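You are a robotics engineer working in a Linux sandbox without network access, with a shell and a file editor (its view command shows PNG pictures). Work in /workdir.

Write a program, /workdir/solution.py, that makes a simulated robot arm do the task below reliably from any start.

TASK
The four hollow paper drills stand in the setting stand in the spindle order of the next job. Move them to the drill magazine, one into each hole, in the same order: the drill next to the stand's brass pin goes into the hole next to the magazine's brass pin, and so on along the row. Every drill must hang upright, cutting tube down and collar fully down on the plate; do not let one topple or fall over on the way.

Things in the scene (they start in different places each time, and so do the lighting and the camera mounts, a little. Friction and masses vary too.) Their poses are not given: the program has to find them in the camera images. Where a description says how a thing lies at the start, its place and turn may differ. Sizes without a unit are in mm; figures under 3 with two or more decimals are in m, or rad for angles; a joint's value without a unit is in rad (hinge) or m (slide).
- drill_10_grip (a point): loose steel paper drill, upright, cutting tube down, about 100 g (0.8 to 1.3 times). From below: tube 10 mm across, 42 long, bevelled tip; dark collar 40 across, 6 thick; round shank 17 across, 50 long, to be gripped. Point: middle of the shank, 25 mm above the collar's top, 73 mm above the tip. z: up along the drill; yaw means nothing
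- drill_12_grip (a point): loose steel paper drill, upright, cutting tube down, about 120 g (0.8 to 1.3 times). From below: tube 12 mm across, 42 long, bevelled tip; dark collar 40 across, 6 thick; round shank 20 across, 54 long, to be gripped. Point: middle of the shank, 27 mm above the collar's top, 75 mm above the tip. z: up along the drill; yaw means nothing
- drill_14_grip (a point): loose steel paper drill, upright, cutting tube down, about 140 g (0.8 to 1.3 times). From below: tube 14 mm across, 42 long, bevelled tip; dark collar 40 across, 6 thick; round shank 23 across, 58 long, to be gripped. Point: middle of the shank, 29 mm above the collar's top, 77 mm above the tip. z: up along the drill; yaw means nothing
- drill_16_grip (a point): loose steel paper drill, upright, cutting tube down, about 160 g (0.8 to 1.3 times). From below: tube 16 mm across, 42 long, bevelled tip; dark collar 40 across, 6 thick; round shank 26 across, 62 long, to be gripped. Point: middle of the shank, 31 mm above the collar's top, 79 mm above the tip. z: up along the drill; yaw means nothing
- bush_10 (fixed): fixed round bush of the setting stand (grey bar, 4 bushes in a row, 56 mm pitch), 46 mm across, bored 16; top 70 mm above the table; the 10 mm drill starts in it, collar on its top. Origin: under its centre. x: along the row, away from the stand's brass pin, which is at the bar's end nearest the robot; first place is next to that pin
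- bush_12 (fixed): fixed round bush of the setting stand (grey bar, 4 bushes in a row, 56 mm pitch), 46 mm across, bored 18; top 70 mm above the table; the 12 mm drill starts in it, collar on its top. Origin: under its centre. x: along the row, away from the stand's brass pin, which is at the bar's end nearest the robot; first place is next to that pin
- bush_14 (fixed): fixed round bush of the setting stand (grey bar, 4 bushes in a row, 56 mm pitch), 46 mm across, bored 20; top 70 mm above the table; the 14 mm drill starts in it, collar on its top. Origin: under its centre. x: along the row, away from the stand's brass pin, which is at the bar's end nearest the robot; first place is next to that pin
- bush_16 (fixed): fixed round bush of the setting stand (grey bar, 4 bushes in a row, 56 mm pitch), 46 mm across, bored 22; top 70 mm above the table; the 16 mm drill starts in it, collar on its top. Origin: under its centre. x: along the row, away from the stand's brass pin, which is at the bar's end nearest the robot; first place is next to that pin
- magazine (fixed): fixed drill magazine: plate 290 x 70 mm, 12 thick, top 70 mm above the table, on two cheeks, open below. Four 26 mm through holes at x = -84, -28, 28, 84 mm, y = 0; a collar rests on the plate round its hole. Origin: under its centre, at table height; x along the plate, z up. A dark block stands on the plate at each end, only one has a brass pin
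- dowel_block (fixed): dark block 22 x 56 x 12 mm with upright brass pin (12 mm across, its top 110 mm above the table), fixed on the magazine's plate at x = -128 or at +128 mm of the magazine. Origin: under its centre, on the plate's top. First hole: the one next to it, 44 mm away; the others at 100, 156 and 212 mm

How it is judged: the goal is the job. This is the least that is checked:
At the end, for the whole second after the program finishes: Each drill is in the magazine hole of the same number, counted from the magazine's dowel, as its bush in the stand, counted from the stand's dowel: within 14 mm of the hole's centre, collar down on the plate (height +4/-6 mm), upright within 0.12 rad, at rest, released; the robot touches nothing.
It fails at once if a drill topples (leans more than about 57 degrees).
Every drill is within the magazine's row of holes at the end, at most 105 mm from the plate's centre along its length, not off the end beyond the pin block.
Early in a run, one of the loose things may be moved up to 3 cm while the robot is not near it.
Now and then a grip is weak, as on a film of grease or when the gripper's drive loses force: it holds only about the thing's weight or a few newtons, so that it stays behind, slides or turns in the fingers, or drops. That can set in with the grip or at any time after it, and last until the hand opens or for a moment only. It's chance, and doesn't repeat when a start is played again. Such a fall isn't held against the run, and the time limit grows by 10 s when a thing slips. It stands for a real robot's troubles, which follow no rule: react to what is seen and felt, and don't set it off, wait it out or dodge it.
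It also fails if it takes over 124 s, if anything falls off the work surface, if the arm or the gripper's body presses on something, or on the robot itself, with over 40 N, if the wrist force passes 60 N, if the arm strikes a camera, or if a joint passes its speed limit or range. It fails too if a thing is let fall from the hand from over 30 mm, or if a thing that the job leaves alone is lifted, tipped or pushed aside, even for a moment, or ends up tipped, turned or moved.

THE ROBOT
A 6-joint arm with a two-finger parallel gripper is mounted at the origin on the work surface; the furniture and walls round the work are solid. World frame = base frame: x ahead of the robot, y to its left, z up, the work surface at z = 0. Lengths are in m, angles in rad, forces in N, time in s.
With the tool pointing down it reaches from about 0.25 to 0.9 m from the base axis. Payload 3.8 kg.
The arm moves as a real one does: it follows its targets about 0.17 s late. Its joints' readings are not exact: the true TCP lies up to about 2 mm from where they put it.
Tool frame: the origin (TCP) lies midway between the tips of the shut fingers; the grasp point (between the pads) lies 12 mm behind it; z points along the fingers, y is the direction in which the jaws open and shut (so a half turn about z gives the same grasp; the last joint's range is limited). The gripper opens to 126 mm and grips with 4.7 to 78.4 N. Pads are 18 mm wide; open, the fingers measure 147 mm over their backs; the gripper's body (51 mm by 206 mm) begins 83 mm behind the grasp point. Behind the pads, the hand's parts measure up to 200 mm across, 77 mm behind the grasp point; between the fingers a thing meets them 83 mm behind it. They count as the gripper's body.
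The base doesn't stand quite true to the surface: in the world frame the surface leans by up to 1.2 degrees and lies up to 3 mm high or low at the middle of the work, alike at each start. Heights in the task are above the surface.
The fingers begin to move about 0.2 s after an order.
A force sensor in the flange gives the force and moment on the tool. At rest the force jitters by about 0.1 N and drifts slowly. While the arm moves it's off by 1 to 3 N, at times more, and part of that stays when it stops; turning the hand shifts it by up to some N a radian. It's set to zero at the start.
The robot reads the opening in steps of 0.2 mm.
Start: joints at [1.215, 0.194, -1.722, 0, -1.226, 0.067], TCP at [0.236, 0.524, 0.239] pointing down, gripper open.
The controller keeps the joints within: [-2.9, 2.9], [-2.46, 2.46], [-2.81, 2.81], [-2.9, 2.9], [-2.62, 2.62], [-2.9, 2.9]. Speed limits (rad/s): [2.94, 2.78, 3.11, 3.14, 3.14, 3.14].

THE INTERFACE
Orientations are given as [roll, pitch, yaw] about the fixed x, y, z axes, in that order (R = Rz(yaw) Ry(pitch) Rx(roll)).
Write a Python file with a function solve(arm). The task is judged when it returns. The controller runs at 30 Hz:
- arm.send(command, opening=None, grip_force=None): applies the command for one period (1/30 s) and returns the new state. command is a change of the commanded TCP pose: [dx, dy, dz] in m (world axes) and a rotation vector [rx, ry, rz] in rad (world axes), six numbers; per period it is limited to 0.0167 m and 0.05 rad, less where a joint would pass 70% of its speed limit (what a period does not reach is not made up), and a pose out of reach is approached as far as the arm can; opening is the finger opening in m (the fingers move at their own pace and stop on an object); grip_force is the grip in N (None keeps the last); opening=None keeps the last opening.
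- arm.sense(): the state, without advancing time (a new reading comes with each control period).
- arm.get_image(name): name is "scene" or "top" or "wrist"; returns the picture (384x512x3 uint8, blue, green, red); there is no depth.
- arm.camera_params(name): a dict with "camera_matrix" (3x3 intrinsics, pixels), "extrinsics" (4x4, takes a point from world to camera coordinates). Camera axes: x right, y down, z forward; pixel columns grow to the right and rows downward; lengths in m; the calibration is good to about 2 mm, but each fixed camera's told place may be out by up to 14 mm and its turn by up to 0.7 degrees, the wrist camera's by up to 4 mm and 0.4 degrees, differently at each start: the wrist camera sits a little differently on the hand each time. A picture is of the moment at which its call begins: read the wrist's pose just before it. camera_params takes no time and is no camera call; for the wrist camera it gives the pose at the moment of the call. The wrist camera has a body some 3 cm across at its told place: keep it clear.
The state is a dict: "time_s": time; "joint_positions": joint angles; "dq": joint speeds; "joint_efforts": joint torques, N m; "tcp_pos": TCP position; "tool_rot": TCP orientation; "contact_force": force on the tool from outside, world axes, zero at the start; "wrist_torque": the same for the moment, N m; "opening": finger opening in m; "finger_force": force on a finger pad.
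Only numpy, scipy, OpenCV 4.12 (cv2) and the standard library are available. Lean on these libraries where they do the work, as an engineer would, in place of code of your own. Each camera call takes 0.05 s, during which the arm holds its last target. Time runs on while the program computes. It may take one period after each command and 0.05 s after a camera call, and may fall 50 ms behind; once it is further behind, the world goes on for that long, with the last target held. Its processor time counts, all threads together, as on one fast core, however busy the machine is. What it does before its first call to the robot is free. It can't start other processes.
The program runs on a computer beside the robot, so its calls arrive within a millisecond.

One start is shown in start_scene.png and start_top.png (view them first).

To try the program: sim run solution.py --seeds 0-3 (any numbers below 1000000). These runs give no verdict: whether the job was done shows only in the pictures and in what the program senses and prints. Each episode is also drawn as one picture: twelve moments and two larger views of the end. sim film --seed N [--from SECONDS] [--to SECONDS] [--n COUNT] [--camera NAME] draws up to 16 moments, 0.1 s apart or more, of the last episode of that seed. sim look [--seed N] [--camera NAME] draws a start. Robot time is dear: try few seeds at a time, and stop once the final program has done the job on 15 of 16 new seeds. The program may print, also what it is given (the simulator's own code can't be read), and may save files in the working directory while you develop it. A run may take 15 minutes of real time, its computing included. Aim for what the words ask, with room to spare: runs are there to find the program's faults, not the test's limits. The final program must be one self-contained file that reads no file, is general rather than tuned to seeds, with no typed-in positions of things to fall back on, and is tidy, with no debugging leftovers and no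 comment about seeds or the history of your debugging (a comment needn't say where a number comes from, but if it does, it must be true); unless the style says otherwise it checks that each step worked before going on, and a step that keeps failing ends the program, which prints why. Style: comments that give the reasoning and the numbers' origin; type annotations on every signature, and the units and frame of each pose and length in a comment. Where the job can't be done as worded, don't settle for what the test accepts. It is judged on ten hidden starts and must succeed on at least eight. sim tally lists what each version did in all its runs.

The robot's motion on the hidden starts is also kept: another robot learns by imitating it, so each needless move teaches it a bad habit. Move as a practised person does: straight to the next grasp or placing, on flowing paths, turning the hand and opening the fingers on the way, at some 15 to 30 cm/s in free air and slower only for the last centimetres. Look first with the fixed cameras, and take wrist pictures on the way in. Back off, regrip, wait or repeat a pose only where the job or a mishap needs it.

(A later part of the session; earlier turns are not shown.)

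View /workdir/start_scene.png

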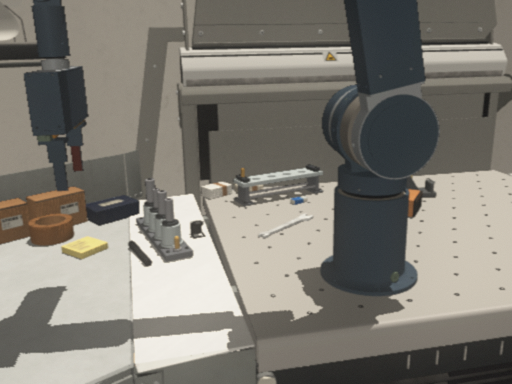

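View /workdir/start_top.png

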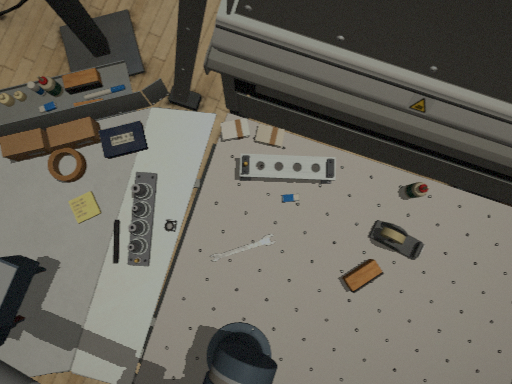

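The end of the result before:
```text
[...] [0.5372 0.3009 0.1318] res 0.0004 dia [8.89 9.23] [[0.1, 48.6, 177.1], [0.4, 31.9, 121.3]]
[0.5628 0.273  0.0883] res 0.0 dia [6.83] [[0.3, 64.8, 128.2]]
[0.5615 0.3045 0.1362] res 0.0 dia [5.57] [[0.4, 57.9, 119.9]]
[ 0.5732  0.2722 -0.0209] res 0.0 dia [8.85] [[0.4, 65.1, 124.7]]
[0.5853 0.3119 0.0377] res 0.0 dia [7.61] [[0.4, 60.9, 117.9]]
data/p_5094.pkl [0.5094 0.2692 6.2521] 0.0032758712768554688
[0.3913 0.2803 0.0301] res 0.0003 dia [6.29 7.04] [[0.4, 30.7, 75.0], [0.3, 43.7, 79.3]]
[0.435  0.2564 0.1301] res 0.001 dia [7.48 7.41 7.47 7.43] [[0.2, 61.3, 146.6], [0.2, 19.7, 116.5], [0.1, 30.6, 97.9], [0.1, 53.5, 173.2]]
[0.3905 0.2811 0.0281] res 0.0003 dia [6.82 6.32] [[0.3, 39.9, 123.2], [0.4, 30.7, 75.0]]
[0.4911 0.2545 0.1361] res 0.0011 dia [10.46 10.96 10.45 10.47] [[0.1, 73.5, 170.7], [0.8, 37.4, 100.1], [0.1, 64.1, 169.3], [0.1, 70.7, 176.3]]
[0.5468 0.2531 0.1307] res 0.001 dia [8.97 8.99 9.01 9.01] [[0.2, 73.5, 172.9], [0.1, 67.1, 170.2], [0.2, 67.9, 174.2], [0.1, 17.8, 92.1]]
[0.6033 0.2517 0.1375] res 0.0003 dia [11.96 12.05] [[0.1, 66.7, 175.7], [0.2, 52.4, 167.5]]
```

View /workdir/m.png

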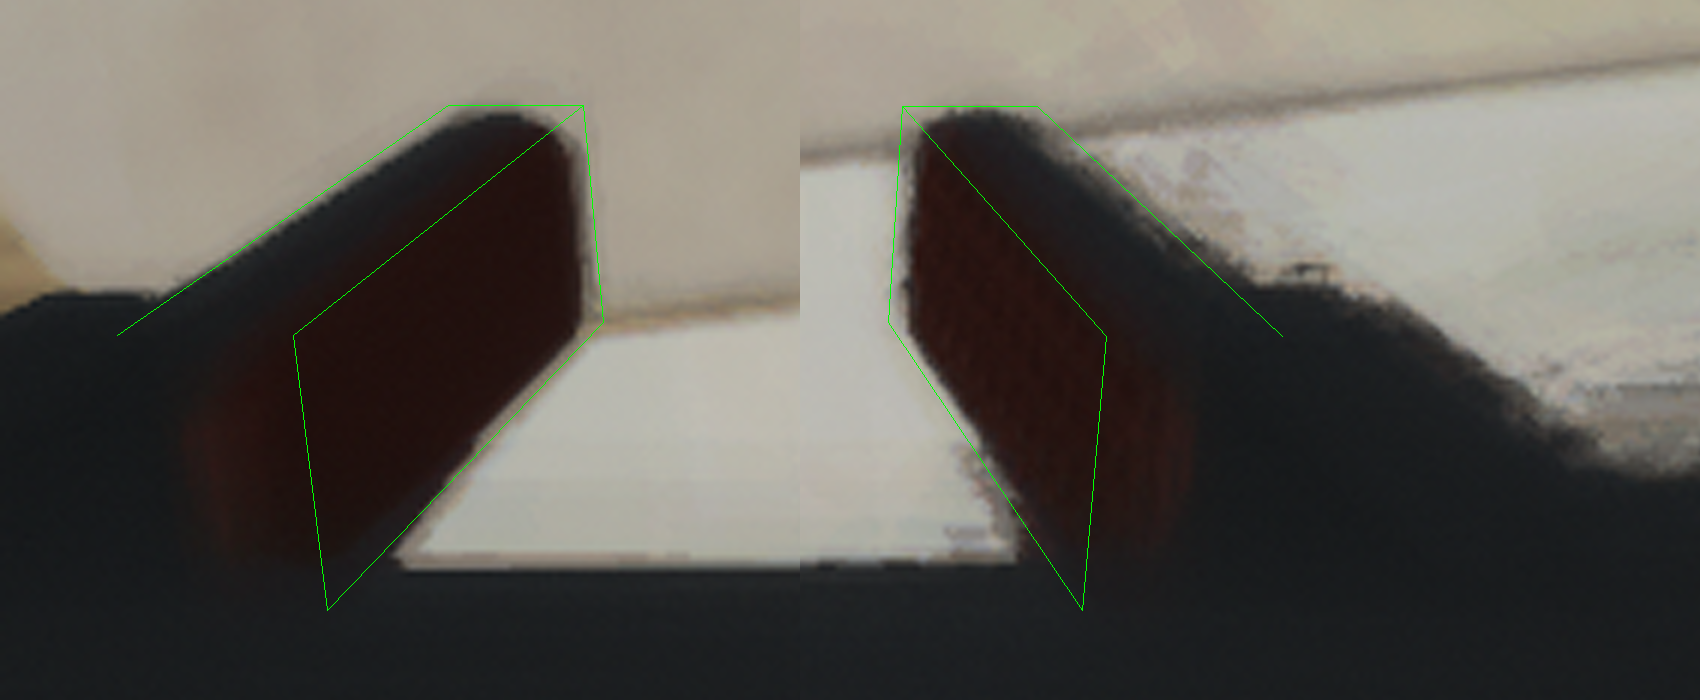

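```bash
cd /workdir; cat > part1.py <<'E'
"""Move four paper drills from the setting stand to the drill magazine, keeping their order.

The top camera finds stand, magazine and their brass pins to about 3 cm. The wrist camera,
calibrated on the fingers it sees, refines drills and holes to about 1 mm on the way in, and
watches how the drill hangs in the hand. Each collar is set down by touch.

Units are m, rad, N and s, and px in pictures. Positions are in the world (base) frame unless
a comment names the tool frame or a row frame. A row frame belongs to the stand or the
magazine: origin on the table under the row's middle, x along the row away from the brass
pin, z up. A row pose is that frame's [x, y, z, yaw] in the world.
"""
from dataclasses import dataclass, field
from typing import Any, Callable, Optional, Sequence

import cv2
import numpy as np
from scipy import ndimage
from scipy.optimize import least_squares
from scipy.spatial.transform import Rotation

Array = np.ndarray

# From the task's description (m; x in the row frame, heights above the table).
PLACES = np.array([-0.084, -0.028, 0.028, 0.084])  # x of bushes and holes, first place first
BLOCK_X = 0.128          # the magazine's end blocks; the pin is on the one at -x
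SEAT_Z = 0.070           # top of bushes and plate
PLATE_THICK = 0.012
BLOCK_Z = 0.082          # top of the end blocks
HOLE_RADIUS = 0.013
COLLAR_RADIUS = 0.020
COLLAR_THICK = 0.006
TUBE_LENGTH = 0.042
SHANK_WIDTHS = np.array([0.017, 0.020, 0.023, 0.026])
SHANK_LENGTHS = np.array([0.050, 0.054, 0.058, 0.062])
TOP_HEIGHTS = SEAT_Z + COLLAR_THICK + SHANK_LENGTHS  # shank tops of seated drills
GRASP_BEHIND_TCP = 0.012
PERIOD = 1 / 30          # s
PICTURE_TIME = 0.05      # s

# Radius (m) of the dark bore in each shank's top, triangulated from wrist pictures.
BORE_RADII = np.array([0.00375, 0.0045, 0.00525, 0.006])


class JobFailed(Exception):
    """A step keeps failing; the message says which."""


# ---------------------------------------------------------------- pictures and outlines

@dataclass
class View:
    """A picture and its camera, posed in the world or in the tool frame."""
    image: Array      # BGR
    matrix: Array     # intrinsics, px
    rotation: Array   # camera axes in the view's frame
    centre: Array     # camera position in the view's frame, m

    def project(self, points: Array) -> Array:
        """Pixels of points (m, the view's frame)."""
        rays = (points.reshape(-1, 3) - self.centre) @ (self.rotation @ self.matrix.T)
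        return (rays[:, :2] / rays[:, 2:]).reshape(*points.shape[:-1], 2)

    def on_plane(self, pixels: Array, z: float) -> Array:
        """Points (m, the view's frame) where the pixels' rays meet the plane at z."""
        rays = np.c_[pixels, np.ones(len(pixels))] @ (self.rotation @ np.linalg.inv(self.matrix)).T
        return self.centre + rays * (z - self.centre[2]) / rays[:, 2:]

    def brightness(self) -> Array:
        """Log brightness: its differences are the same in light and in shadow."""
        return np.log(cv2.cvtColor(self.image, cv2.COLOR_BGR2GRAY).astype(np.float32) + 5)


def take_view(arm: Any, camera: str) -> View:
    """A picture with the camera's told pose in the world."""
    params = arm.camera_params(camera)
    pose = np.linalg.inv(params["extrinsics"])
    return View(arm.get_image(camera), np.array(params["camera_matrix"]), pose[:3, :3], pose[:3, 3])


def sample(image: Array, pixels: Array) -> Array:
    """Interpolated values of a float32 image at a two-dimensional table of pixels."""
    return cv2.remap(image, pixels.astype(np.float32), None, cv2.INTER_LINEAR,
                     borderMode=cv2.BORDER_REPLICATE)


def grid(*axes: Sequence[float]) -> Array:
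    """Every combination of the axes' values, one in each row."""
    return np.stack(np.meshgrid(*axes, indexing="ij"), -1).reshape(-1, len(axes))


def spokes(count: int) -> Array:
    """Level unit vectors, evenly spread round the circle."""
    angles = np.linspace(0, 2 * np.pi, count, endpoint=False)
    return np.c_[np.cos(angles), np.sin(angles), np.zeros(count)]


def row_to_world(poses: Array, points: Array) -> Array:
    """Row-frame points (m) in the world, for one row pose or a list of them."""
    x, y, z, yaw = (np.reshape(p, np.shape(p) + (1,) * (points.ndim - 1)) for p in poses.T)
    along, across, up = np.moveaxis(points, -1, 0)
    return np.stack([x + np.cos(yaw) * along - np.sin(yaw) * across,
                     y + np.sin(yaw) * along + np.cos(yaw) * across, z + up], -1)


def straddle(points: Array, outward: Array) -> Array:
    """An outline: for each edge point (m) a pair of points, on its dark and its light side."""
    return np.stack([points - outward, points + outward], -2)


def contrast(view: View, outlines: Array) -> Array:
    """Score from -1 to 1 of each placed outline. A pair counts nearly in full from 25 % of
    contrast on, so that a few strong stray edges cannot outvote the rest."""
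    pixels = view.project(outlines).reshape(len(outlines), -1, 2)
    values = sample(view.brightness(), pixels)
    return np.tanh((values[:, 1::2] - values[:, ::2]) / 0.15).mean(1)


def fit_outline(view: View, place: Callable[[Array], Array], start: Array,
                spread: Array) -> tuple[Array, float]:
    """Pull the outline place(params) onto the picture's edges, from within 4 px of them.

    spread is how far each parameter may be off. Returns the parameters and the share of the
    outline that ends within 1 px of an edge. Edges are taken in colour, since plate and table
    can be equally bright.
    """
    colours = np.log(view.image.astype(np.float32) + 30)
    params = start
    for reach in (5, 3, 2):  # px
        pairs = view.project(place(params))
        middles, normals = pairs.mean(1), pairs[:, 1] - pairs[:, 0]
        normals /= np.linalg.norm(normals, axis=1, keepdims=True)
        steps = np.arange(-reach - 0.5, reach + 0.6, 0.5)
        profiles = sample(colours, middles[:, None] + normals[:, None] * steps[:, None])
        slopes = np.linalg.norm(profiles[:, 2:] - profiles[:, :-2], axis=2)
        weights = (slopes + 1e-6) * (abs(steps[1:-1] - steps[1 + slopes.argmax(1), None]) <= 1)
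        edges = middles + normals * (weights @ steps[1:-1] / weights.sum(1))[:, None]
        found = slopes.max(1) > 0.07

        def misses(trial: Array) -> Array:
            gaps = ((view.project(place(trial)).mean(1) - edges) * normals).sum(1)
            return np.r_[gaps[found], (trial - start) / spread]

        fit = least_squares(misses, params, loss="cauchy", f_scale=0.7, x_scale=spread, max_nfev=8)
        params = fit.x
    return params, float(np.sum(abs(fit.fun[:found.sum()]) < 1) / len(found))


def stand_outline() -> Array:
    """The stand's bar, darker than the table, and the collars on their light bushes (m, row
    frame). The bar measures about 290 x 68 x 12 mm in the pictures."""
    parts = []
    for side in (-1, 1):
        parts.append(straddle(grid(np.linspace(-0.135, 0.135, 10), [side * 0.035], [0.006]),
                              np.array([0, side * 0.006, -0.006])))
        parts.append(straddle(grid([side * 0.146], [-0.025, -0.012, 0.012, 0.025], [0.006]),
                              np.array([side * 0.006, 0, -0.006])))
    for x in PLACES:
        parts.append(straddle([x, 0, SEAT_Z + 0.003] + 0.019 * spokes(8),
                              0.003 * spokes(8) - [0, 0, 0.003]))
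    return np.concatenate(parts)


def magazine_outline(holes: Sequence[int], eye: Array) -> Array:
    """The tops of the end blocks and the given empty holes (m, row frame) as seen from eye
    (m, row frame): on a hole's far side it is the lower rim that bounds the view through it."""
    parts = []
    for end in (-BLOCK_X, BLOCK_X):
        for side in (-1, 1):
            parts.append(straddle(grid([end + side * 0.011], [-0.02, -0.012, 0.012, 0.02], [BLOCK_Z]),
                                  np.array([side * 0.004, 0, 0])))
            parts.append(straddle(grid([end - 0.005, end + 0.005], [side * 0.028], [BLOCK_Z]),
                                  np.array([0, side * 0.004, 0])))
    for x in PLACES[list(holes)]:
        rim = [x, 0, SEAT_Z] + HOLE_RADIUS * spokes(16)
        rim[((eye - rim) * spokes(16)).sum(1) < 0, 2] -= PLATE_THICK
        parts.append(straddle(rim, 0.004 * spokes(16)))
    return np.concatenate(parts)


def finger_outline(opening: float) -> Array:
    """The dark fingers' silhouette in the wrist camera (m, tool frame). The sizes were fitted
    to the wrist pictures of many camera mounts, whose errors average out."""
    front, back, tip, thick = FINGER
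    pad = opening / 2
    finger = np.concatenate([
        straddle(grid([front], pad + np.linspace(0.004, 0.007, 4), [tip]), np.array([0.001, 0, 0])),
        straddle(grid([front], [pad + thick], np.linspace(-0.008, -0.034, 8)),
                 np.array([0.0008, 0.0006, 0])),
        straddle(grid(np.linspace(-0.006, 0.006, 8), [pad], [tip]), np.array([0, -0.001, 0])),
        straddle(grid([back], [pad], np.linspace(-0.006, -0.026, 8)),
                 np.array([-0.0007, -0.0007, 0]))])
    return np.concatenate([finger, finger * [1, -1, 1]])
FINGER=[.009,-.008,-.002,.008]


# ---------------------------------------------------------------- finding things

def find_brass(view: View) -> Array:
    """Pixels of the small spots that are much redder than their surroundings, as a pin is."""
    blue, _, red = cv2.split(view.image.astype(np.float32) + 5)
    spots = cv2.morphologyEx(cv2.GaussianBlur(np.log(red / blue), (0, 0), 1.2),
                             cv2.MORPH_TOPHAT, np.ones((9, 9), np.uint8))
    peaks = (spots == cv2.dilate(spots, np.ones((7, 7), np.uint8))) & (spots > 0.25)
    pixels = np.argwhere(peaks)[:, ::-1]
    radii = np.linalg.norm(view.on_plane(pixels, SEAT_Z)[:, :2], axis=1)
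    return pixels[(radii > 0.2) & (radii < 0.9)]  # within the arm's reach


def find_row(view: View, outline: Array, pin_z: float, name: str) -> Array:
    """Row pose of the stand or the magazine in the top view: its outline is swung round every
    spot of brass, taken to be pin_z (m) high, and the best few matches are refined."""
    pins = view.on_plane(find_brass(view), pin_z) * [1, 1, 0]
    swing = np.c_[BLOCK_X * spokes(120), np.linspace(0, 2 * np.pi, 120, endpoint=False)]
    poses = (np.c_[pins, np.zeros(len(pins))][:, None] + swing).reshape(-1, 4)
    if not len(poses):
        raise JobFailed("the top camera shows no brass pin")
    steps = np.linspace(-1, 1, 5)
    best = np.argsort(-contrast(view, row_to_world(poses, outline)))[:6]
    poses = (poses[best, None] + grid(0.004 * steps, 0.004 * steps, [0], 0.03 * steps)).reshape(-1, 4)
    scores = contrast(view, row_to_world(poses, outline))
    DBG(name, scores.max(), scores[np.linalg.norm((poses-poses[scores.argmax()])*[1,1,1,.1],axis=1)>.05].max(initial=0))
    if scores.max() < 0.5:
        raise JobFailed(f"the top camera does not show the {name}")
    return poses[scores.argmax()]


def find_mount_error(view: View, opening: float) -> Array:
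    """The wrist camera's true place less its told place (m, tool frame), from a tool-frame view
    of the open fingers. Its turn of up to 0.4 degrees is absorbed too, at the fingers' depth."""
    outline = finger_outline(opening)
    steps = np.arange(-0.007, 0.0071, 0.001)
    shifts = grid(steps, steps, [-0.003, 0, 0.003])
    start = shifts[contrast(view, outline - shifts[:, None, None]).argmax()]
    error, share = fit_outline(view, lambda shift: outline - shift, start, np.full(3, 0.004))
    DBG('mount', error, share)
    if share < 0.4:
        raise JobFailed("the wrist camera does not show the fingers where they should be")
    return error


def find_bores(view: View, down: float) -> list[tuple[Array, float]]:
    """Dark level discs in a wrist view, each as the ray to its centre and its radius, both for
    1 m of depth along z. down is the sign of z away from the camera in the view's frame."""
    params = cv2.SimpleBlobDetector_Params()
    params.minThreshold, params.maxThreshold, params.thresholdStep = 16, 144, 8
    params.minArea, params.maxArea = 50, 1600  # px: a bore from 0.35 to 0.12 m away
    params.minConvexity, params.minInertiaRatio = 0.9, 0.4
    grey = cv2.cvtColor(view.image, cv2.COLOR_BGR2GRAY)
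    shades, rays = grey.astype(np.float32), spokes(32)[:, :2]
    bores = []
    for blob in cv2.SimpleBlobDetector_create(params).detect(grey):
        radii = blob.size / 2 + np.arange(-3, 3.1, 0.5)
        slopes = np.diff(sample(shades, blob.pt + rays[:, None] * radii[:, None]))
        weights = np.maximum(slopes - 0.4 * slopes.max(1, keepdims=True), 1e-6)
        pixels = blob.pt + rays * (weights @ (radii[1:] - 0.25) / weights.sum(1))[:, None]
        rim = (view.on_plane(pixels, view.centre[2] + down) - view.centre)[:, :2]
        # A shadow's edge or the hand may spoil a part of the rim: refit to the best 3/4.
        kept = rim
        for _ in range(3):
            *centre, rest = np.linalg.lstsq(np.c_[2 * kept, np.ones(len(kept))], (kept ** 2).sum(1))[0]
            radius = np.sqrt(rest + np.dot(centre, centre))
            misses = abs(np.linalg.norm(rim - centre, axis=1) - radius) * view.matrix[0, 0]  # px
            kept = rim[np.argsort(misses)[:24]]
        if np.quantile(misses, 0.7) < 0.4:
            bores.append((np.r_[centre, down], float(radius)))
    return bores


def in_clear_view(view: View, points: Array) -> Array:
    """Which points (m, the view's frame) a wrist view shows past the hand. In the picture the
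    gripper's body begins near row 280, and the nearly shut fingers' tips near row 215."""
    column, row = np.moveaxis(view.project(points), -1, 0)
    limit = np.where((column > 80) & (column < 360), 210, 270)
    return (column > 8) & (column < view.image.shape[1] - 8) & (row > 8) & (row < limit)


def refine_magazine(view: View, pose: Array, holes: Sequence[int], collar: Array,
                    doubt: float) -> Optional[Array]:
    """The magazine's row pose from a wrist view, searched within doubt (m) of pose. collar is
    the middle (m, world) of the held drill's collar, which hides a part of the view."""
    eye = Rotation.from_euler("z", -pose[3]).apply(view.centre - pose[:3])
    outline = magazine_outline(holes, eye)

    def visible(at: Array) -> Array:
        points = row_to_world(at, outline.mean(1))
        past_collar = np.linalg.norm(view.on_plane(view.project(points), collar[2]) - collar, axis=1)
        return outline[in_clear_view(view, points) & (past_collar > COLLAR_RADIUS + 0.003)]

    steps = np.arange(-doubt, doubt + 1e-6, 0.003)
    fine = [-0.0015, 0, 0.0015]
    for offsets in (grid(steps, steps, [0], [-0.02, 0.02]),
                    grid(fine, fine, [-0.008, -0.004, 0, 0.004, 0.008], np.linspace(-0.03, 0.03, 7))):
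        shown = visible(pose)
        if len(shown) < 20:
            return None
        pose = pose + offsets[contrast(view, row_to_world(pose + offsets, shown)).argmax()]
    pose, share = fit_outline(view, lambda at: row_to_world(at, shown), pose,
                              np.array([0.004, 0.004, 0.008, 0.03]))
    DBG('mag', pose, share, len(shown))
    return pose if share > 0.5 else None
E
cat > t1.py <<'E'
import pickle,glob,time,numpy as np,cv2
np.set_printoptions(precision=4,suppress=True,linewidth=200)
import part1 as S
L=[];S.DBG=lambda *a:L.append(a)
from part1 import *
def V(p,im):
    T=np.linalg.inv(p['extrinsics']);return View(im,np.array(p['camera_matrix']),T[:3,:3],T[:3,3])
def TV(s,v):
    R=Rotation.from_euler('xyz',s['tool_rot']).as_matrix();return View(v.image,v.matrix,R.T@v.rotation,R.T@(v.centre-s['tcp_pos'])),R
ds=[pickle.load(open(f,'rb')) for f in sorted(glob.glob('data/p_*'))]
t=time.time()
for s in range(60):
    v=V(ds[1]['top'][0],cv2.imread(f'tops/t{s}.png'))
    a=find_row(v,stand_outline(),.035,'s');b=find_row(v,magazine_outline(range(4),np.array([0,0,1.4])),.105,'m')
    print(s,a,b,np.array([L[-2][1:],L[-1][1:]]).ravel().round(2))
print((time.time()-t)/60)
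s,p,_=ds[0]['w'][0]
X=[]
for k in range(40):
    v,_=TV(s,V(p,cv2.imread(f'wr/w{k}.png')));e=find_mount_error(v,.126)
    F=list(S.FINGER)
    def pl(q):
        S.FINGER=[q[3],F[1],F[2],q[4]];o=S.finger_outline(.126)-q[:3];S.FINGER=F;return o
    q,sh=fit_outline(v,pl,np.r_[e,F[0],F[3]],np.full(5,.01));X.append(np.r_[q*1000,L[-1][2],sh])
X=np.array(X);print(X.round(2));print(X.mean(0),X.std(0),(X.max(0)+X.min(0))/2)
for d in ds:
    s,p,im=d['w'][0];e=find_mount_error(TV(s,V(p,im))[0],.126);print(e)
    for s,p,im in d['w'][6:]:
        v=V(p,im);v.centre=v.centre+TV(s,v)[1]@e;t=time.time()
        refine_magazine(v,np.insert(d['mg'],2,0),range(4),s['tcp_pos']-[0,0,.015],.033);print(L[-1],time.time()-t)
E
OMP_NUM_THREADS=1 python3 t1.py
```

```text
0 [0.4073 0.2521 0.     5.7896] [ 0.4749 -0.2528  0.      1.2566] [0.96 0.43 0.85 0.59]
1 [0.5094 0.2701 0.     6.2458] [ 0.4618 -0.1171  0.      4.7871] [0.95 0.94 0.98 0.59]
2 [0.5102 0.2075 0.     5.8793] [ 0.435  -0.1192  0.      1.4811] [0.9  0.36 0.98 0.58]
3 [0.5607 0.1953 0.     6.0887] [ 0.5511 -0.1661  0.      4.66  ] [0.95 0.45 0.83 0.61]
4 [0.4958 0.2358 0.     5.8643] [0.2845 0.1892 0.     2.7974] [0.9  0.38 0.58 0.57]
5 [0.579  0.1619 0.     5.939 ] [0.2012 0.2185 0.     2.8051] [0.72 0.67 0.62 0.59]
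6 [0.411  0.2733 0.     5.9467] [ 0.5001 -0.2503  0.      4.7647] [0.9  0.43 0.9  0.53]
7 [0.4582 0.2867 0.     5.9167] [ 0.5038 -0.1501  0.      4.8171] [0.92 0.36 0.92 0.59]
8 [0.473  0.2649 0.     6.1935] [0.2643 0.1991 0.     2.7974] [0.82 0.   0.62 0.58]
9 [0.4367 0.2878 0.     6.1111] [0.216  0.2081 0.     2.7601] [0.89 0.38 0.59 0.58]
10 [0.523  0.2216 0.     5.9017] [ 0.4601 -0.1159  0.      4.7424] [0.87 0.35 0.88 0.55]
11 [0.4528 0.2213 0.     5.8119] [ 0.4185 -0.1441  0.      1.1669] [0.94 0.   0.99 0.65]
12 [0.4882 0.2569 0.     5.8643] [ 0.7222 -0.159   0.      4.3159] [0.89 0.36 0.58 0.56]
13 [0.5333 0.2445 0.     5.9467] [ 0.447  -0.1972  0.      4.5179] [0.92 0.37 0.99 0.55]
14 [0.5585 0.1925 0.     6.2085] [ 0.4149 -0.1395  0.      4.3235] [0.94 0.66 0.99 0.58]
15 [0.5081 0.2426 0.     5.8419] [ 0.4277 -0.1698  0.      1.3314] [0.81 0.   0.92 0.38]
16 [0.441  0.3252 0.     5.954 ] [ 0.4827 -0.1198  0.      1.5184] [0.9  0.5  0.93 0.58]
17 [0.573  0.1691 0.     5.984 ] [ 0.4755 -0.2347  0.      4.5777] [0.89 0.4  0.96 0.54]
18 [0.4115 0.323  0.     5.8343] [ 0.4371 -0.1467  0.      1.0622] [0.92 0.34 0.85 0.6 ]
19 [0.4693 0.2586 0.     6.2008] [ 0.39   -0.2062  0.      1.7502] [0.86 0.42 0.84 0.54]
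20 [0.4276 0.3354 0.     6.0587] [ 0.4991 -0.1432  0.      4.3309] [0.79 0.4  0.89 0.59]
21 [0.5169 0.2314 0.     5.8119] [ 0.4126 -0.1458  0.      4.2635] [0.78 0.51 0.96 0.62]
22 [0.4432 0.2131 0.     6.0887] [ 0.4882 -0.0985  0.      4.1888] [0.8  0.52 0.89 0.59]
23 [0.4729 0.232  0.     5.8269] [ 0.4794 -0.104   0.      1.0846] [0.94 0.39 0.97 0.57]
24 [0.4975 0.2078 0.     6.0364] [ 0.4481 -0.1271  0.      4.3609] [0.89 0.81 0.98 0.56]
25 [0.5484 0.1962 0.     5.9467] [ 0.4923 -0.1497  0.      1.4437] [0.87 0.35 0.93 0.47]
26 [0.4605 0.2284 0.     6.1261] [ 0.4531 -0.1591  0.      4.2562] [0.87 0.43 0.9  0.58]
27 [0.5379 0.2244 0.     5.9317] [ 0.4576 -0.0807  0.      4.8395] [0.83 0.44 0.92 0.59]
28 [0.5145 0.2746 0.     5.8493] [ 0.5135 -0.1376  0.      1.7279] [0.96 0.56 1.   0.58]
29 [0.4589 0.2155 0.     5.9167] [ 0.4887 -0.207   0.      1.1893] [0.87 0.41 0.9  0.57]
30 [0.469  0.2292 0.     6.0514] [ 0.4712 -0.2716  0.      4.7947] [0.77 0.32 0.79 0.58]
31 [0.5699 0.2257 0.     6.0064] [ 0.5127 -0.1269  0.      1.294 ] [0.84 0.58 0.94 0.58]
32 [0.4692 0.2395 0.     5.9467] [ 0.4398 -0.1132  0.      1.5184] [0.86 0.45 0.81 0.63]
33 [0.4216 0.2924 0.     5.954 ] [ 0.4618 -0.1132  0.      4.7124] [0.86 0.55 0.97 0.56]
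34 [0.471  0.2513 0.     6.1261] [ 0.4765 -0.0977  0.      1.4884] [0.88 0.   0.97 0.47]
35 [0.5276 0.2237 0.     6.2308] [ 0.4637 -0.1091  0.      1.6082] [0.89 0.73 0.87 0.58]
36 [0.4584 0.2379 0.     5.969 ] [ 0.4948 -0.1271  0.      1.1669] [0.81 0.42 0.98 0.55]
37 [0.4119 0.3452 0.     6.1111] [ 0.7187 -0.1563  0.      4.3309] [0.92 0.42 0.64 0.6 ]
38 [0.3754 0.2641 0.     6.0887] [ 0.395  -0.0457  0.      4.4282] [0.88 0.42 0.88 0.55]
39 [0.4597 0.2589 0.     5.969 ] [ 0.4761 -0.1646  0.      4.645 ] [0.89 0.39 0.83 0.57]
40 [0.5417 0.166  0.     5.8119] [ 0.4753 -0.1558  0.      4.2935] [0.87 0.37 0.95 0.58]
41 [0.5049 0.2104 0.     6.1635] [ 0.3979 -0.241   0.      4.3459] [0.96 0.56 0.92 0.57]
42 [0.5023 0.2242 0.     6.0887] [ 0.4516 -0.158   0.      4.6377] [0.85 0.31 1.   0.54]
43 [0.507  0.191  0.     6.2008] [ 0.5083 -0.1088  0.      4.2562] [0.81 0.6  0.9  0.55]
44 [ 0.4672  0.1963  0.     -0.015 ] [ 0.5317 -0.1717  0.      1.2866] [0.77 0.76 0.78 0.47]
45 [0.5725 0.1853 0.     6.2085] [ 0.4711 -0.2226  0.      1.294 ] [0.84 0.38 0.94 0.56]
46 [0.4167 0.2415 0.     6.1037] [ 0.4942 -0.0939  0.      1.1819] [0.89 0.72 0.97 0.66]
47 [0.5033 0.1848 0.     5.8867] [ 0.3992 -0.2003  0.      1.7429] [0.93 0.38 0.92 0.6 ]
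48 [0.502  0.2058 0.     6.1411] [ 0.506  -0.0716  0.      1.2566] [0.82 0.61 0.99 0.59]
49 [0.4226 0.2274 0.     6.0587] [ 0.4796 -0.1934  0.      1.2043] [0.9  0.34 0.99 0.59]
50 [0.5129 0.237  0.     6.2008] [ 0.4327 -0.0933  0.      4.7797] [0.89 0.64 0.96 0.6 ]
51 [0.5271 0.2063 0.     5.8793] [ 0.4418 -0.1301  0.      1.5034] [0.88 0.47 0.92 0.57]
52 [0.5768 0.1724 0.     5.8269] [ 0.4218 -0.1674  0.      4.8545] [0.91 0.37 0.98 0.56]
53 [0.566  0.1911 0.     6.2008] [ 0.4937 -0.1268  0.      4.5253] [0.93 0.54 0.99 0.57]
54 [0.4306 0.3404 0.     6.0587] [ 0.3977 -0.1809  0.      4.7647] [0.88 0.76 0.81 0.41]
55 [0.51   0.2258 0.     5.9167] [ 0.472  -0.1703  0.      4.8021] [0.87 0.44 0.94 0.57]
56 [0.4979 0.1998 0.     6.1561] [ 0.456  -0.1272  0.      4.4656] [0.83 0.44 0.87 0.5 ]
57 [0.3782 0.267  0.     5.939 ] [ 0.4563 -0.2019  0.      4.2785] [0.92 0.73 0.78 0.57]
58 [0.4497 0.3117 0.     5.9167] [ 0.3655 -0.1523  0.      1.3987] [0.87 0.35 0.97 0.48]
59 [0.3843 0.3851 0.     5.984 ] [ 0.4351 -0.1764  0.      4.3982] [0.86 0.41 0.64 0.56]
0.060613330205281576
[[ 1.21 -1.38  2.21  9.28  7.92  0.86  0.84]
 [ 0.73  2.41  1.45  9.32  8.18  0.84  0.84]
 [ 1.77 -0.85 -0.12  9.32  8.43  0.79  0.86]
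 [-1.18 -0.29  2.73  9.14  8.1   0.84  0.84]
 [-1.79 -0.38 -1.96  9.13  8.29  0.84  0.84]
 [-3.98 -1.13 -0.8   8.99  8.24  0.93  0.89]
 [-0.64 -1.48  4.01  9.22  8.16  0.84  0.84]
 [-0.71  0.61  2.02  9.06  8.16  0.84  0.84]
 [-0.07  1.15  1.27  9.02  8.3   0.82  0.84]
 [-1.06 -1.87  1.52  9.23  8.37  0.88  0.91]
 [ 1.14  2.27 -0.84  9.04  8.34  0.82  0.8 ]
 [ 2.03 -1.57 -0.97  9.1   8.25  0.89  0.88]
 [-2.24  0.23  3.53  9.13  8.21  0.86  0.88]
 [-0.97 -2.36  2.35  9.21  8.14  0.89  0.89]
 [ 0.65 -1.03  1.49  9.23  8.    0.88  0.88]
 [-1.23  3.5   3.33  9.26  8.17  0.86  0.84]
 [ 1.3   0.42  2.57  9.27  8.28  0.91  0.89]
 [-3.31  0.51  3.01  8.83  8.66  0.79  0.75]
 [ 1.28 -0.71  3.2   9.1   8.25  0.82  0.88]
 [-0.36  2.06  0.38  9.    8.28  0.84  0.84]
 [-0.74 -0.21  2.13  9.22  8.47  0.88  0.86]
 [-2.24 -0.6   1.79  9.22  8.18  0.88  0.91]
 [ 0.23 -0.97 -0.28  9.19  8.25  0.8   0.82]
 [ 0.05 -0.62  3.81  9.11  8.3   0.86  0.86]
 [-4.16  2.77 -0.08  9.21  8.    0.82  0.86]
 [ 0.65  2.3   1.41  9.25  8.05  0.86  0.86]
 [ 2.04  0.86  1.72  9.03  8.47  0.88  0.89]
 [-1.31 -2.78 -0.91  9.08  8.28  0.93  0.89]
 [-3.08  1.44 -0.72  9.18  8.06  0.89  0.93]
 [ 1.19 -0.77  2.95  8.97  8.31  0.75  0.77]
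 [ 1.27  0.02 -0.97  9.51  8.02  0.89  0.89]
 [-3.12 -3.12  0.81  8.78  8.44  0.79  0.73]
 [-1.44  0.57  2.49  9.1   8.37  0.79  0.8 ]
 [-4.81 -0.02  0.15  8.96  8.45  0.88  0.82]
 [ 1.38  1.11  1.22  9.24  8.07  0.93  0.89]
 [ 1.29 -0.98 -1.66  8.94  8.34  0.79  0.8 ]
 [-1.68 -1.72 -0.93  9.17  8.11  0.95  0.89]
 [-0.23  0.71 -1.91  9.19  8.11  0.89  0.93]
 [ 0.94 -0.79  1.63  9.22  8.19  0.84  0.88]
 [-2.4  -2.01  1.18  9.06  8.41  0.82  0.84]]
[-0.5902 -0.1177  1.1052  9.1376  8.2408  0.8527  0.8545] [1.8112 1.5389 1.6673 0.1381 0.1549 0.0453 0.0438] [-1.3867  0.1876  1.0252  9.1443  8.2912  0.8482  0.8304]
[-0.001  -0.0003  0.0023]
('mag', array([ 0.5209, -0.1667,  0.0085,  4.332 ]), 0.4444444444444444, 81) 0.020836353302001953
('mag', array([ 0.5229, -0.1658, -0.0022,  4.336 ]), 0.6626506024096386, 83) 0.0206754207611084
('mag', array([ 0.5219, -0.1655, -0.004 ,  4.327 ]), 0.6607142857142857, 56) 0.01612234115600586
[0.0005 0.0024 0.0014]
('mag', array([ 0.4696, -0.1309,  0.0113,  4.7612]), 0.5, 46) 0.01746964454650879
('mag', array([ 0.4692, -0.1327, -0.0019,  4.7793]), 0.6363636363636364, 88) 0.021813154220581055
('mag', array([ 0.4673, -0.1345,  0.0058,  4.7615]), 0.4576271186440678, 59) 0.017276287078857422
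```

```bash
cd /workdir; cat > common.py <<'E'
import pickle,glob,time,numpy as np,cv2
np.set_printoptions(precision=4,suppress=True,linewidth=200)
import part1 as S
L=[];S.DBG=lambda *a:L.append(a)
from part1 import *
def V(p,im):
    T=np.linalg.inv(p['extrinsics']);return View(im,np.array(p['camera_matrix']),T[:3,:3],T[:3,3])
def TV(s,v):
    R=Rotation.from_euler('xyz',s['tool_rot']).as_matrix();return View(v.image,v.matrix,R.T@v.rotation,R.T@(v.centre-s['tcp_pos'])),R
ds=[pickle.load(open(f,'rb')) for f in sorted(glob.glob('data/p_*'))]
E
cat > t2.py <<'E'
from common import *
rows=[]
for d in ds:
    s,p,im=d['w'][0];e=find_mount_error(TV(s,V(p,im))[0],.126)
    for s,p,im in d['w'][7:]:
        v=V(p,im);v.centre=v.centre+TV(s,v)[1]@e
        refine_magazine(v,np.insert(d['mg'],2,0),range(4),s['tcp_pos']-[0,0,.015],.033);pose=L[-1][1]
        eye = Rotation.from_euler("z", -pose[3]).apply(v.centre - pose[:3])
        uv=v.project(row_to_world(pose,magazine_outline(range(4),eye).mean(1)))
        big=cv2.resize(im,None,fx=4,fy=4,interpolation=cv2.INTER_CUBIC)
        for q in uv: cv2.circle(big,tuple(np.int32((q+.5)*4)),2,(0,255,0),-1)
        y=int(uv[:,1].mean()*4);rows.append(big[y-230:y+230])
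cv2.imwrite('m.png',np.vstack(rows))
E
python3 t2.py
```

View /workdir/m.png

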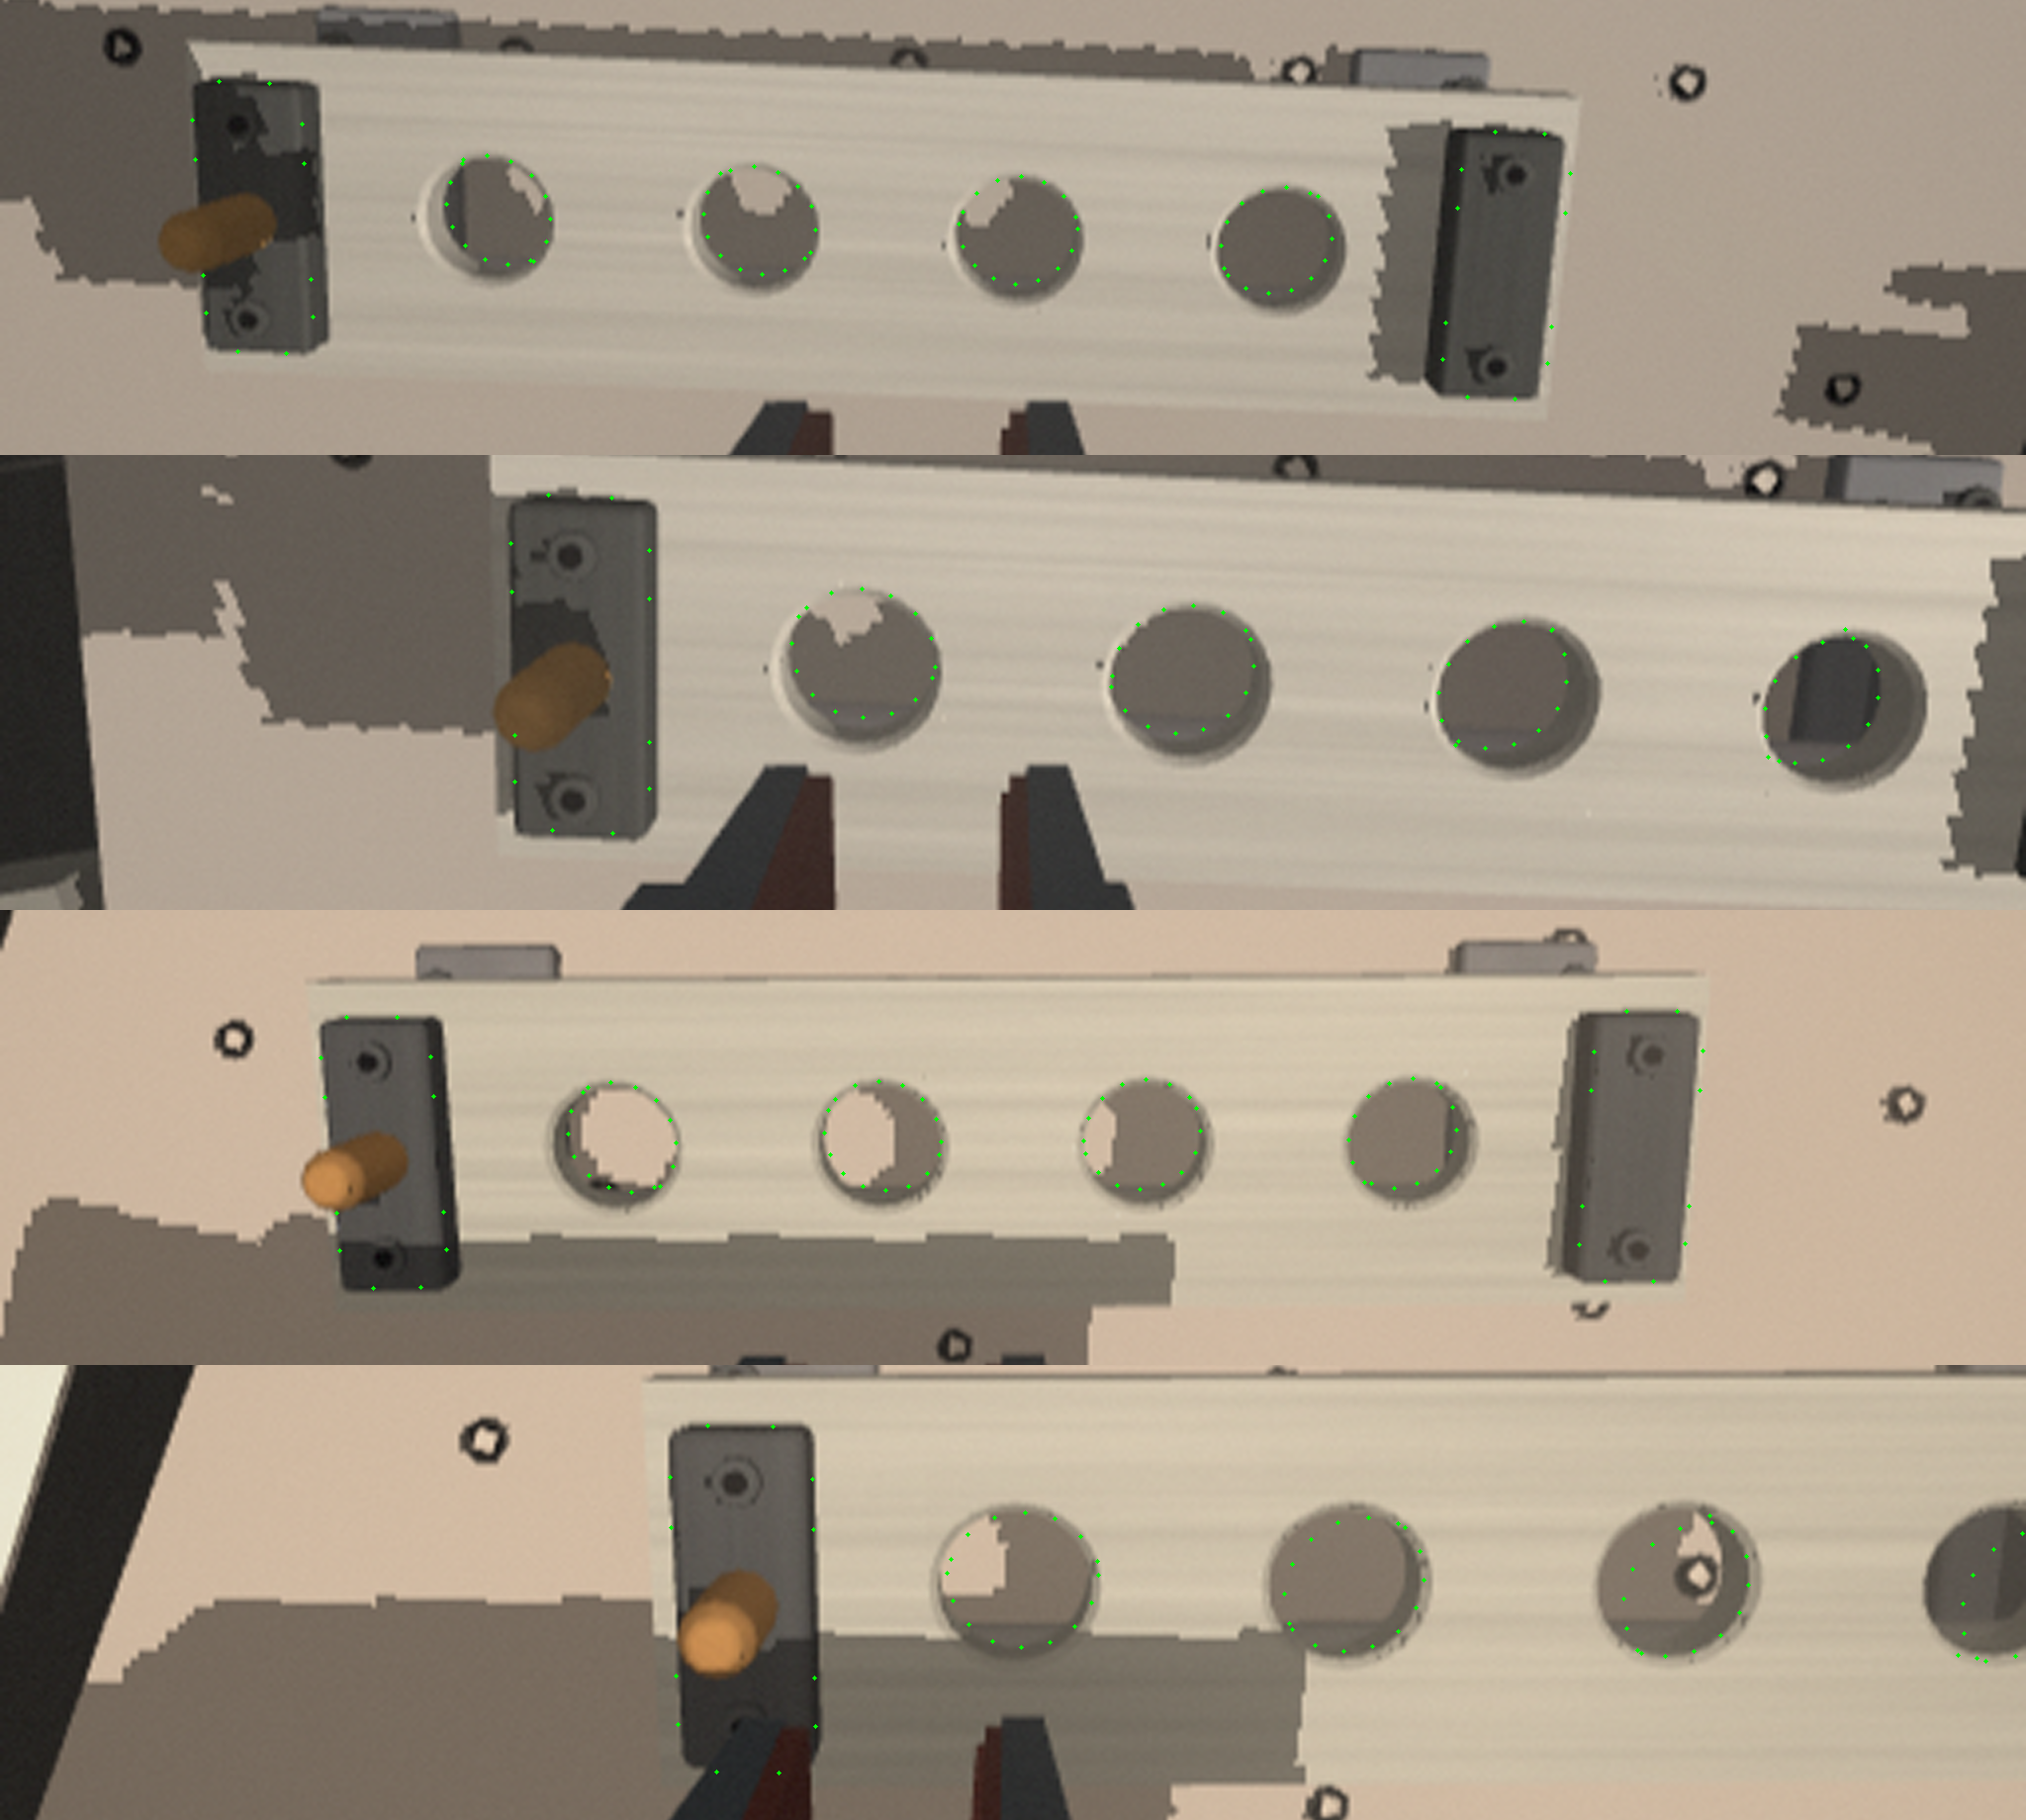

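```bash
cd /workdir; python3 - <<'E'
s=open('part1.py').read()
a=s.index('def magazine_outline');b=s.index('def finger_outline')
s=s[:a]+'''def magazine_outline(holes: Sequence[int], eye: Array) -> Array:
    """The end blocks and the given empty holes (m, row frame) as seen from eye (m, row frame):
    a block's side that faces the eye is dark down to the plate."""
    parts = []
    for end in (-BLOCK_X, BLOCK_X):
        for side in (-1, 1):
            for xs, ys, outward in (([end + side * 0.011], [-0.02, -0.012, 0.012, 0.02], [side, 0, 0]),
                                    ([end - 0.005, end + 0.005], [side * 0.028], [0, side, 0])):
                edge = grid(xs, ys, [BLOCK_Z - CHAMFER])
                edge[(eye - edge) @ outward > 0, 2] = SEAT_Z
                parts.append(straddle(edge, 0.003 * np.array(outward)))
    for x in PLACES[list(holes)]:
        parts.append(straddle([x, 0, SEAT_Z - CHAMFER] + HOLE_RADIUS * spokes(16), 0.004 * spokes(16)))
    return np.concatenate(parts)


'''+s[b:]
s=s.replace('''0.00525, 0.006])
''','''0.00525, 0.006])
CHAMFER = 0.001          # m, of hole rims and blocks, by eye from wrist pictures
''')
s=s.replace("front, back, tip, thick = FINGER","front, back, tip, thick = 0.0095, -0.0076, -0.003, 0.0082").replace("FINGER=[.009,-.008,-.002,.008]\n","")
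a=s.index('    poses = (np.c_[pins');b=s.index("    DBG(name")
s=s[:a]+'''    if not len(pins):
        raise JobFailed("the top camera shows no brass pin")
    poses = np.c_[pins, np.zeros(len(pins))][:, None] + swing
    scores = contrast(view, row_to_world(poses.reshape(-1, 4), outline)).reshape(len(pins), -1)
    best = np.argsort(-scores.max(1))[:5]
    steps = np.linspace(-1, 1, 5)
    poses = (poses[best, scores[best].argmax(1), None]
             + grid(0.005 * steps, 0.005 * steps, [0], 0.03 * steps)).reshape(-1, 4)
    scores = contrast(view, row_to_world(poses, outline))
'''+s[b:]
open('part1.py','w').write(s)
E
cat > t1.py <<'E'
from common import *
t=time.time();R=[]
for s in range(60):
    v=V(ds[1]['top'][0],cv2.imread(f'tops/t{s}.png'))
    a=find_row(v,stand_outline(),.035,'s');b=find_row(v,magazine_outline(range(4),np.array([0,0,1.4])),.105,'m')
    br=find_brass(v);off=[]
    for q,z in((a,.035),(b,.105)):
        d=br-v.project(row_to_world(q,np.array([[-.128,0,z]])));off+=list(d[np.linalg.norm(d,axis=1).argmin()])
    R.append(np.r_[s,a,b,np.array([L[-2][1:],L[-1][1:]]).ravel(),off])
R=np.array(R);print(R[(R[:,9]<.8)|(R[:,11]<.85)|(R[:,9]-R[:,10]<.2)].round(2));print(R[:,-4:].mean(0),R[:,-4:].std(0))
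print((time.time()-t)/60)
for d in ds:
    s,p,im=d['w'][0];e=find_mount_error(TV(s,V(p,im))[0],.126);print(L[-1])
    for s,p,im in d['w'][6:]:
        v=V(p,im);v.centre=v.centre+TV(s,v)[1]@e;t=time.time()
        refine_magazine(v,np.insert(d['mg'],2,0),range(4),s['tcp_pos']-[0,0,.015],.033);print(L[-1],time.time()-t)
E
OMP_NUM_THREADS=1 python3 t1.py
```

```text
[[ 3.    0.56  0.2   0.    6.09  0.55 -0.17  0.    4.66  0.94  0.5   0.82  0.61  0.19 -0.96  0.88 -0.02]
 [ 4.    0.5   0.24  0.    5.86  0.2   0.22  0.    2.81  0.9   0.38  0.59  0.58  0.   -0.   -0.63  0.68]
 [ 5.    0.58  0.16  0.    5.95  0.23  0.21  0.    2.8   0.7   0.67  0.59  0.58  0.6  -0.64 -0.39  0.45]
 [ 8.    0.47  0.26  0.    6.19  0.51 -0.1   0.    1.56  0.82  0.39  0.81  0.61 -0.64 -0.05 -1.75  0.24]
 [ 9.    0.44  0.29  0.    6.11  0.31  0.17  0.    2.76  0.89  0.48  0.61  0.59  1.46  0.08 -1.49  0.66]
 [10.    0.52  0.22  0.    5.93  0.46 -0.12  0.    4.75  0.85  0.38  0.85  0.55 -1.43 -0.2   0.03 -0.2 ]
 [12.    0.49  0.26  0.    5.86  0.32  0.19  0.    2.75  0.88  0.42  0.58  0.56 -0.84 -0.82 -0.4  -1.37]
 [20.    0.43  0.33  0.    6.06  0.5  -0.14  0.    4.35  0.78  0.42  0.89  0.62 -1.04  0.16  0.89  0.86]
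 [21.    0.52  0.23  0.    5.81  0.41 -0.15  0.    4.28  0.78  0.51  0.96  0.58 -0.   -0.    0.61  0.6 ]
 [22.    0.44  0.21  0.    6.09  0.49 -0.1   0.    4.17  0.8   0.52  0.87  0.58 -0.63 -0.12  0.56  1.44]
 [24.    0.5   0.21  0.    6.04  0.45 -0.13  0.    4.36  0.88  0.82  0.98  0.58 -0.62 -0.15  0.24  0.24]
 [30.    0.47  0.23  0.    6.04  0.47 -0.27  0.    4.79  0.75  0.33  0.77  0.57  0.42  0.28 -0.12 -1.34]
 [32.    0.47  0.24  0.    5.95  0.44 -0.11  0.    1.53  0.85  0.45  0.82  0.62 -0.21  1.04 -1.79 -0.17]
 [37.    0.41  0.34  0.    6.1   0.47 -0.2   0.    1.31  0.91  0.54  0.74  0.67 -0.41 -0.61 -1.78 -0.85]
 [39.    0.46  0.26  0.    5.97  0.47 -0.16  0.    4.65  0.88  0.41  0.84  0.56 -0.01 -0.83  0.85  0.66]
 [43.    0.51  0.19  0.    6.23  0.51 -0.11  0.    4.26  0.79  0.45  0.9   0.59 -0.85 -0.82  0.31  0.27]
 [44.    0.47  0.2   0.    6.26  0.53 -0.17  0.    1.27  0.76  0.4   0.82  0.47 -0.45 -0.04 -1.95  0.68]
 [46.    0.42  0.24  0.    6.11  0.49 -0.09  0.    1.17  0.87  0.76  0.97  0.7  -0.2   0.11 -1.28 -1.23]
 [54.    0.43  0.34  0.    6.06  0.4  -0.18  0.    4.76  0.88  0.71  0.81  0.43 -0.21  0.14  0.84 -1.78]
 [56.    0.5   0.2   0.    6.16  0.46 -0.13  0.    4.47  0.83  0.43  0.85  0.53 -0.44 -0.17  1.05  0.2 ]
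 [57.    0.38  0.27  0.    5.94  0.46 -0.2   0.    4.28  0.92  0.7   0.77  0.57  1.22  0.39 -0.27  0.62]
 [59.    0.38  0.38  0.    6.    0.44 -0.18  0.    4.4   0.86  0.4   0.62  0.56 -0.38  0.47  1.76 -0.03]]
[-0.1627 -0.1584 -0.4037 -0.1963] [0.6305 0.5515 1.0479 0.7648]
0.06175734599431356
('mount', array([-0.0005, -0.0003,  0.0012]), 0.8928571428571429)
('mag', array([ 0.522 , -0.1659,  0.0004,  4.3347]), 0.7682926829268293, 82) 0.0229647159576416
('mag', array([ 0.5229, -0.1659, -0.0012,  4.3365]), 0.7228915662650602, 83) 0.020453691482543945
('mag', array([ 0.5227, -0.1657,  0.0007,  4.3384]), 0.6140350877192983, 57) 0.01762700080871582
('mount', array([0.001 , 0.0024, 0.0003]), 0.875)
('mag', array([ 0.468 , -0.1325, -0.001 ,  4.7826]), 0.8431372549019608, 51) 0.01540994644165039
('mag', array([ 0.469 , -0.1325, -0.0008,  4.7809]), 0.6781609195402298, 87) 0.018582582473754883
('mag', array([ 0.4683, -0.133 , -0.001 ,  4.7779]), 0.8214285714285714, 56) 0.018472909927368164
```

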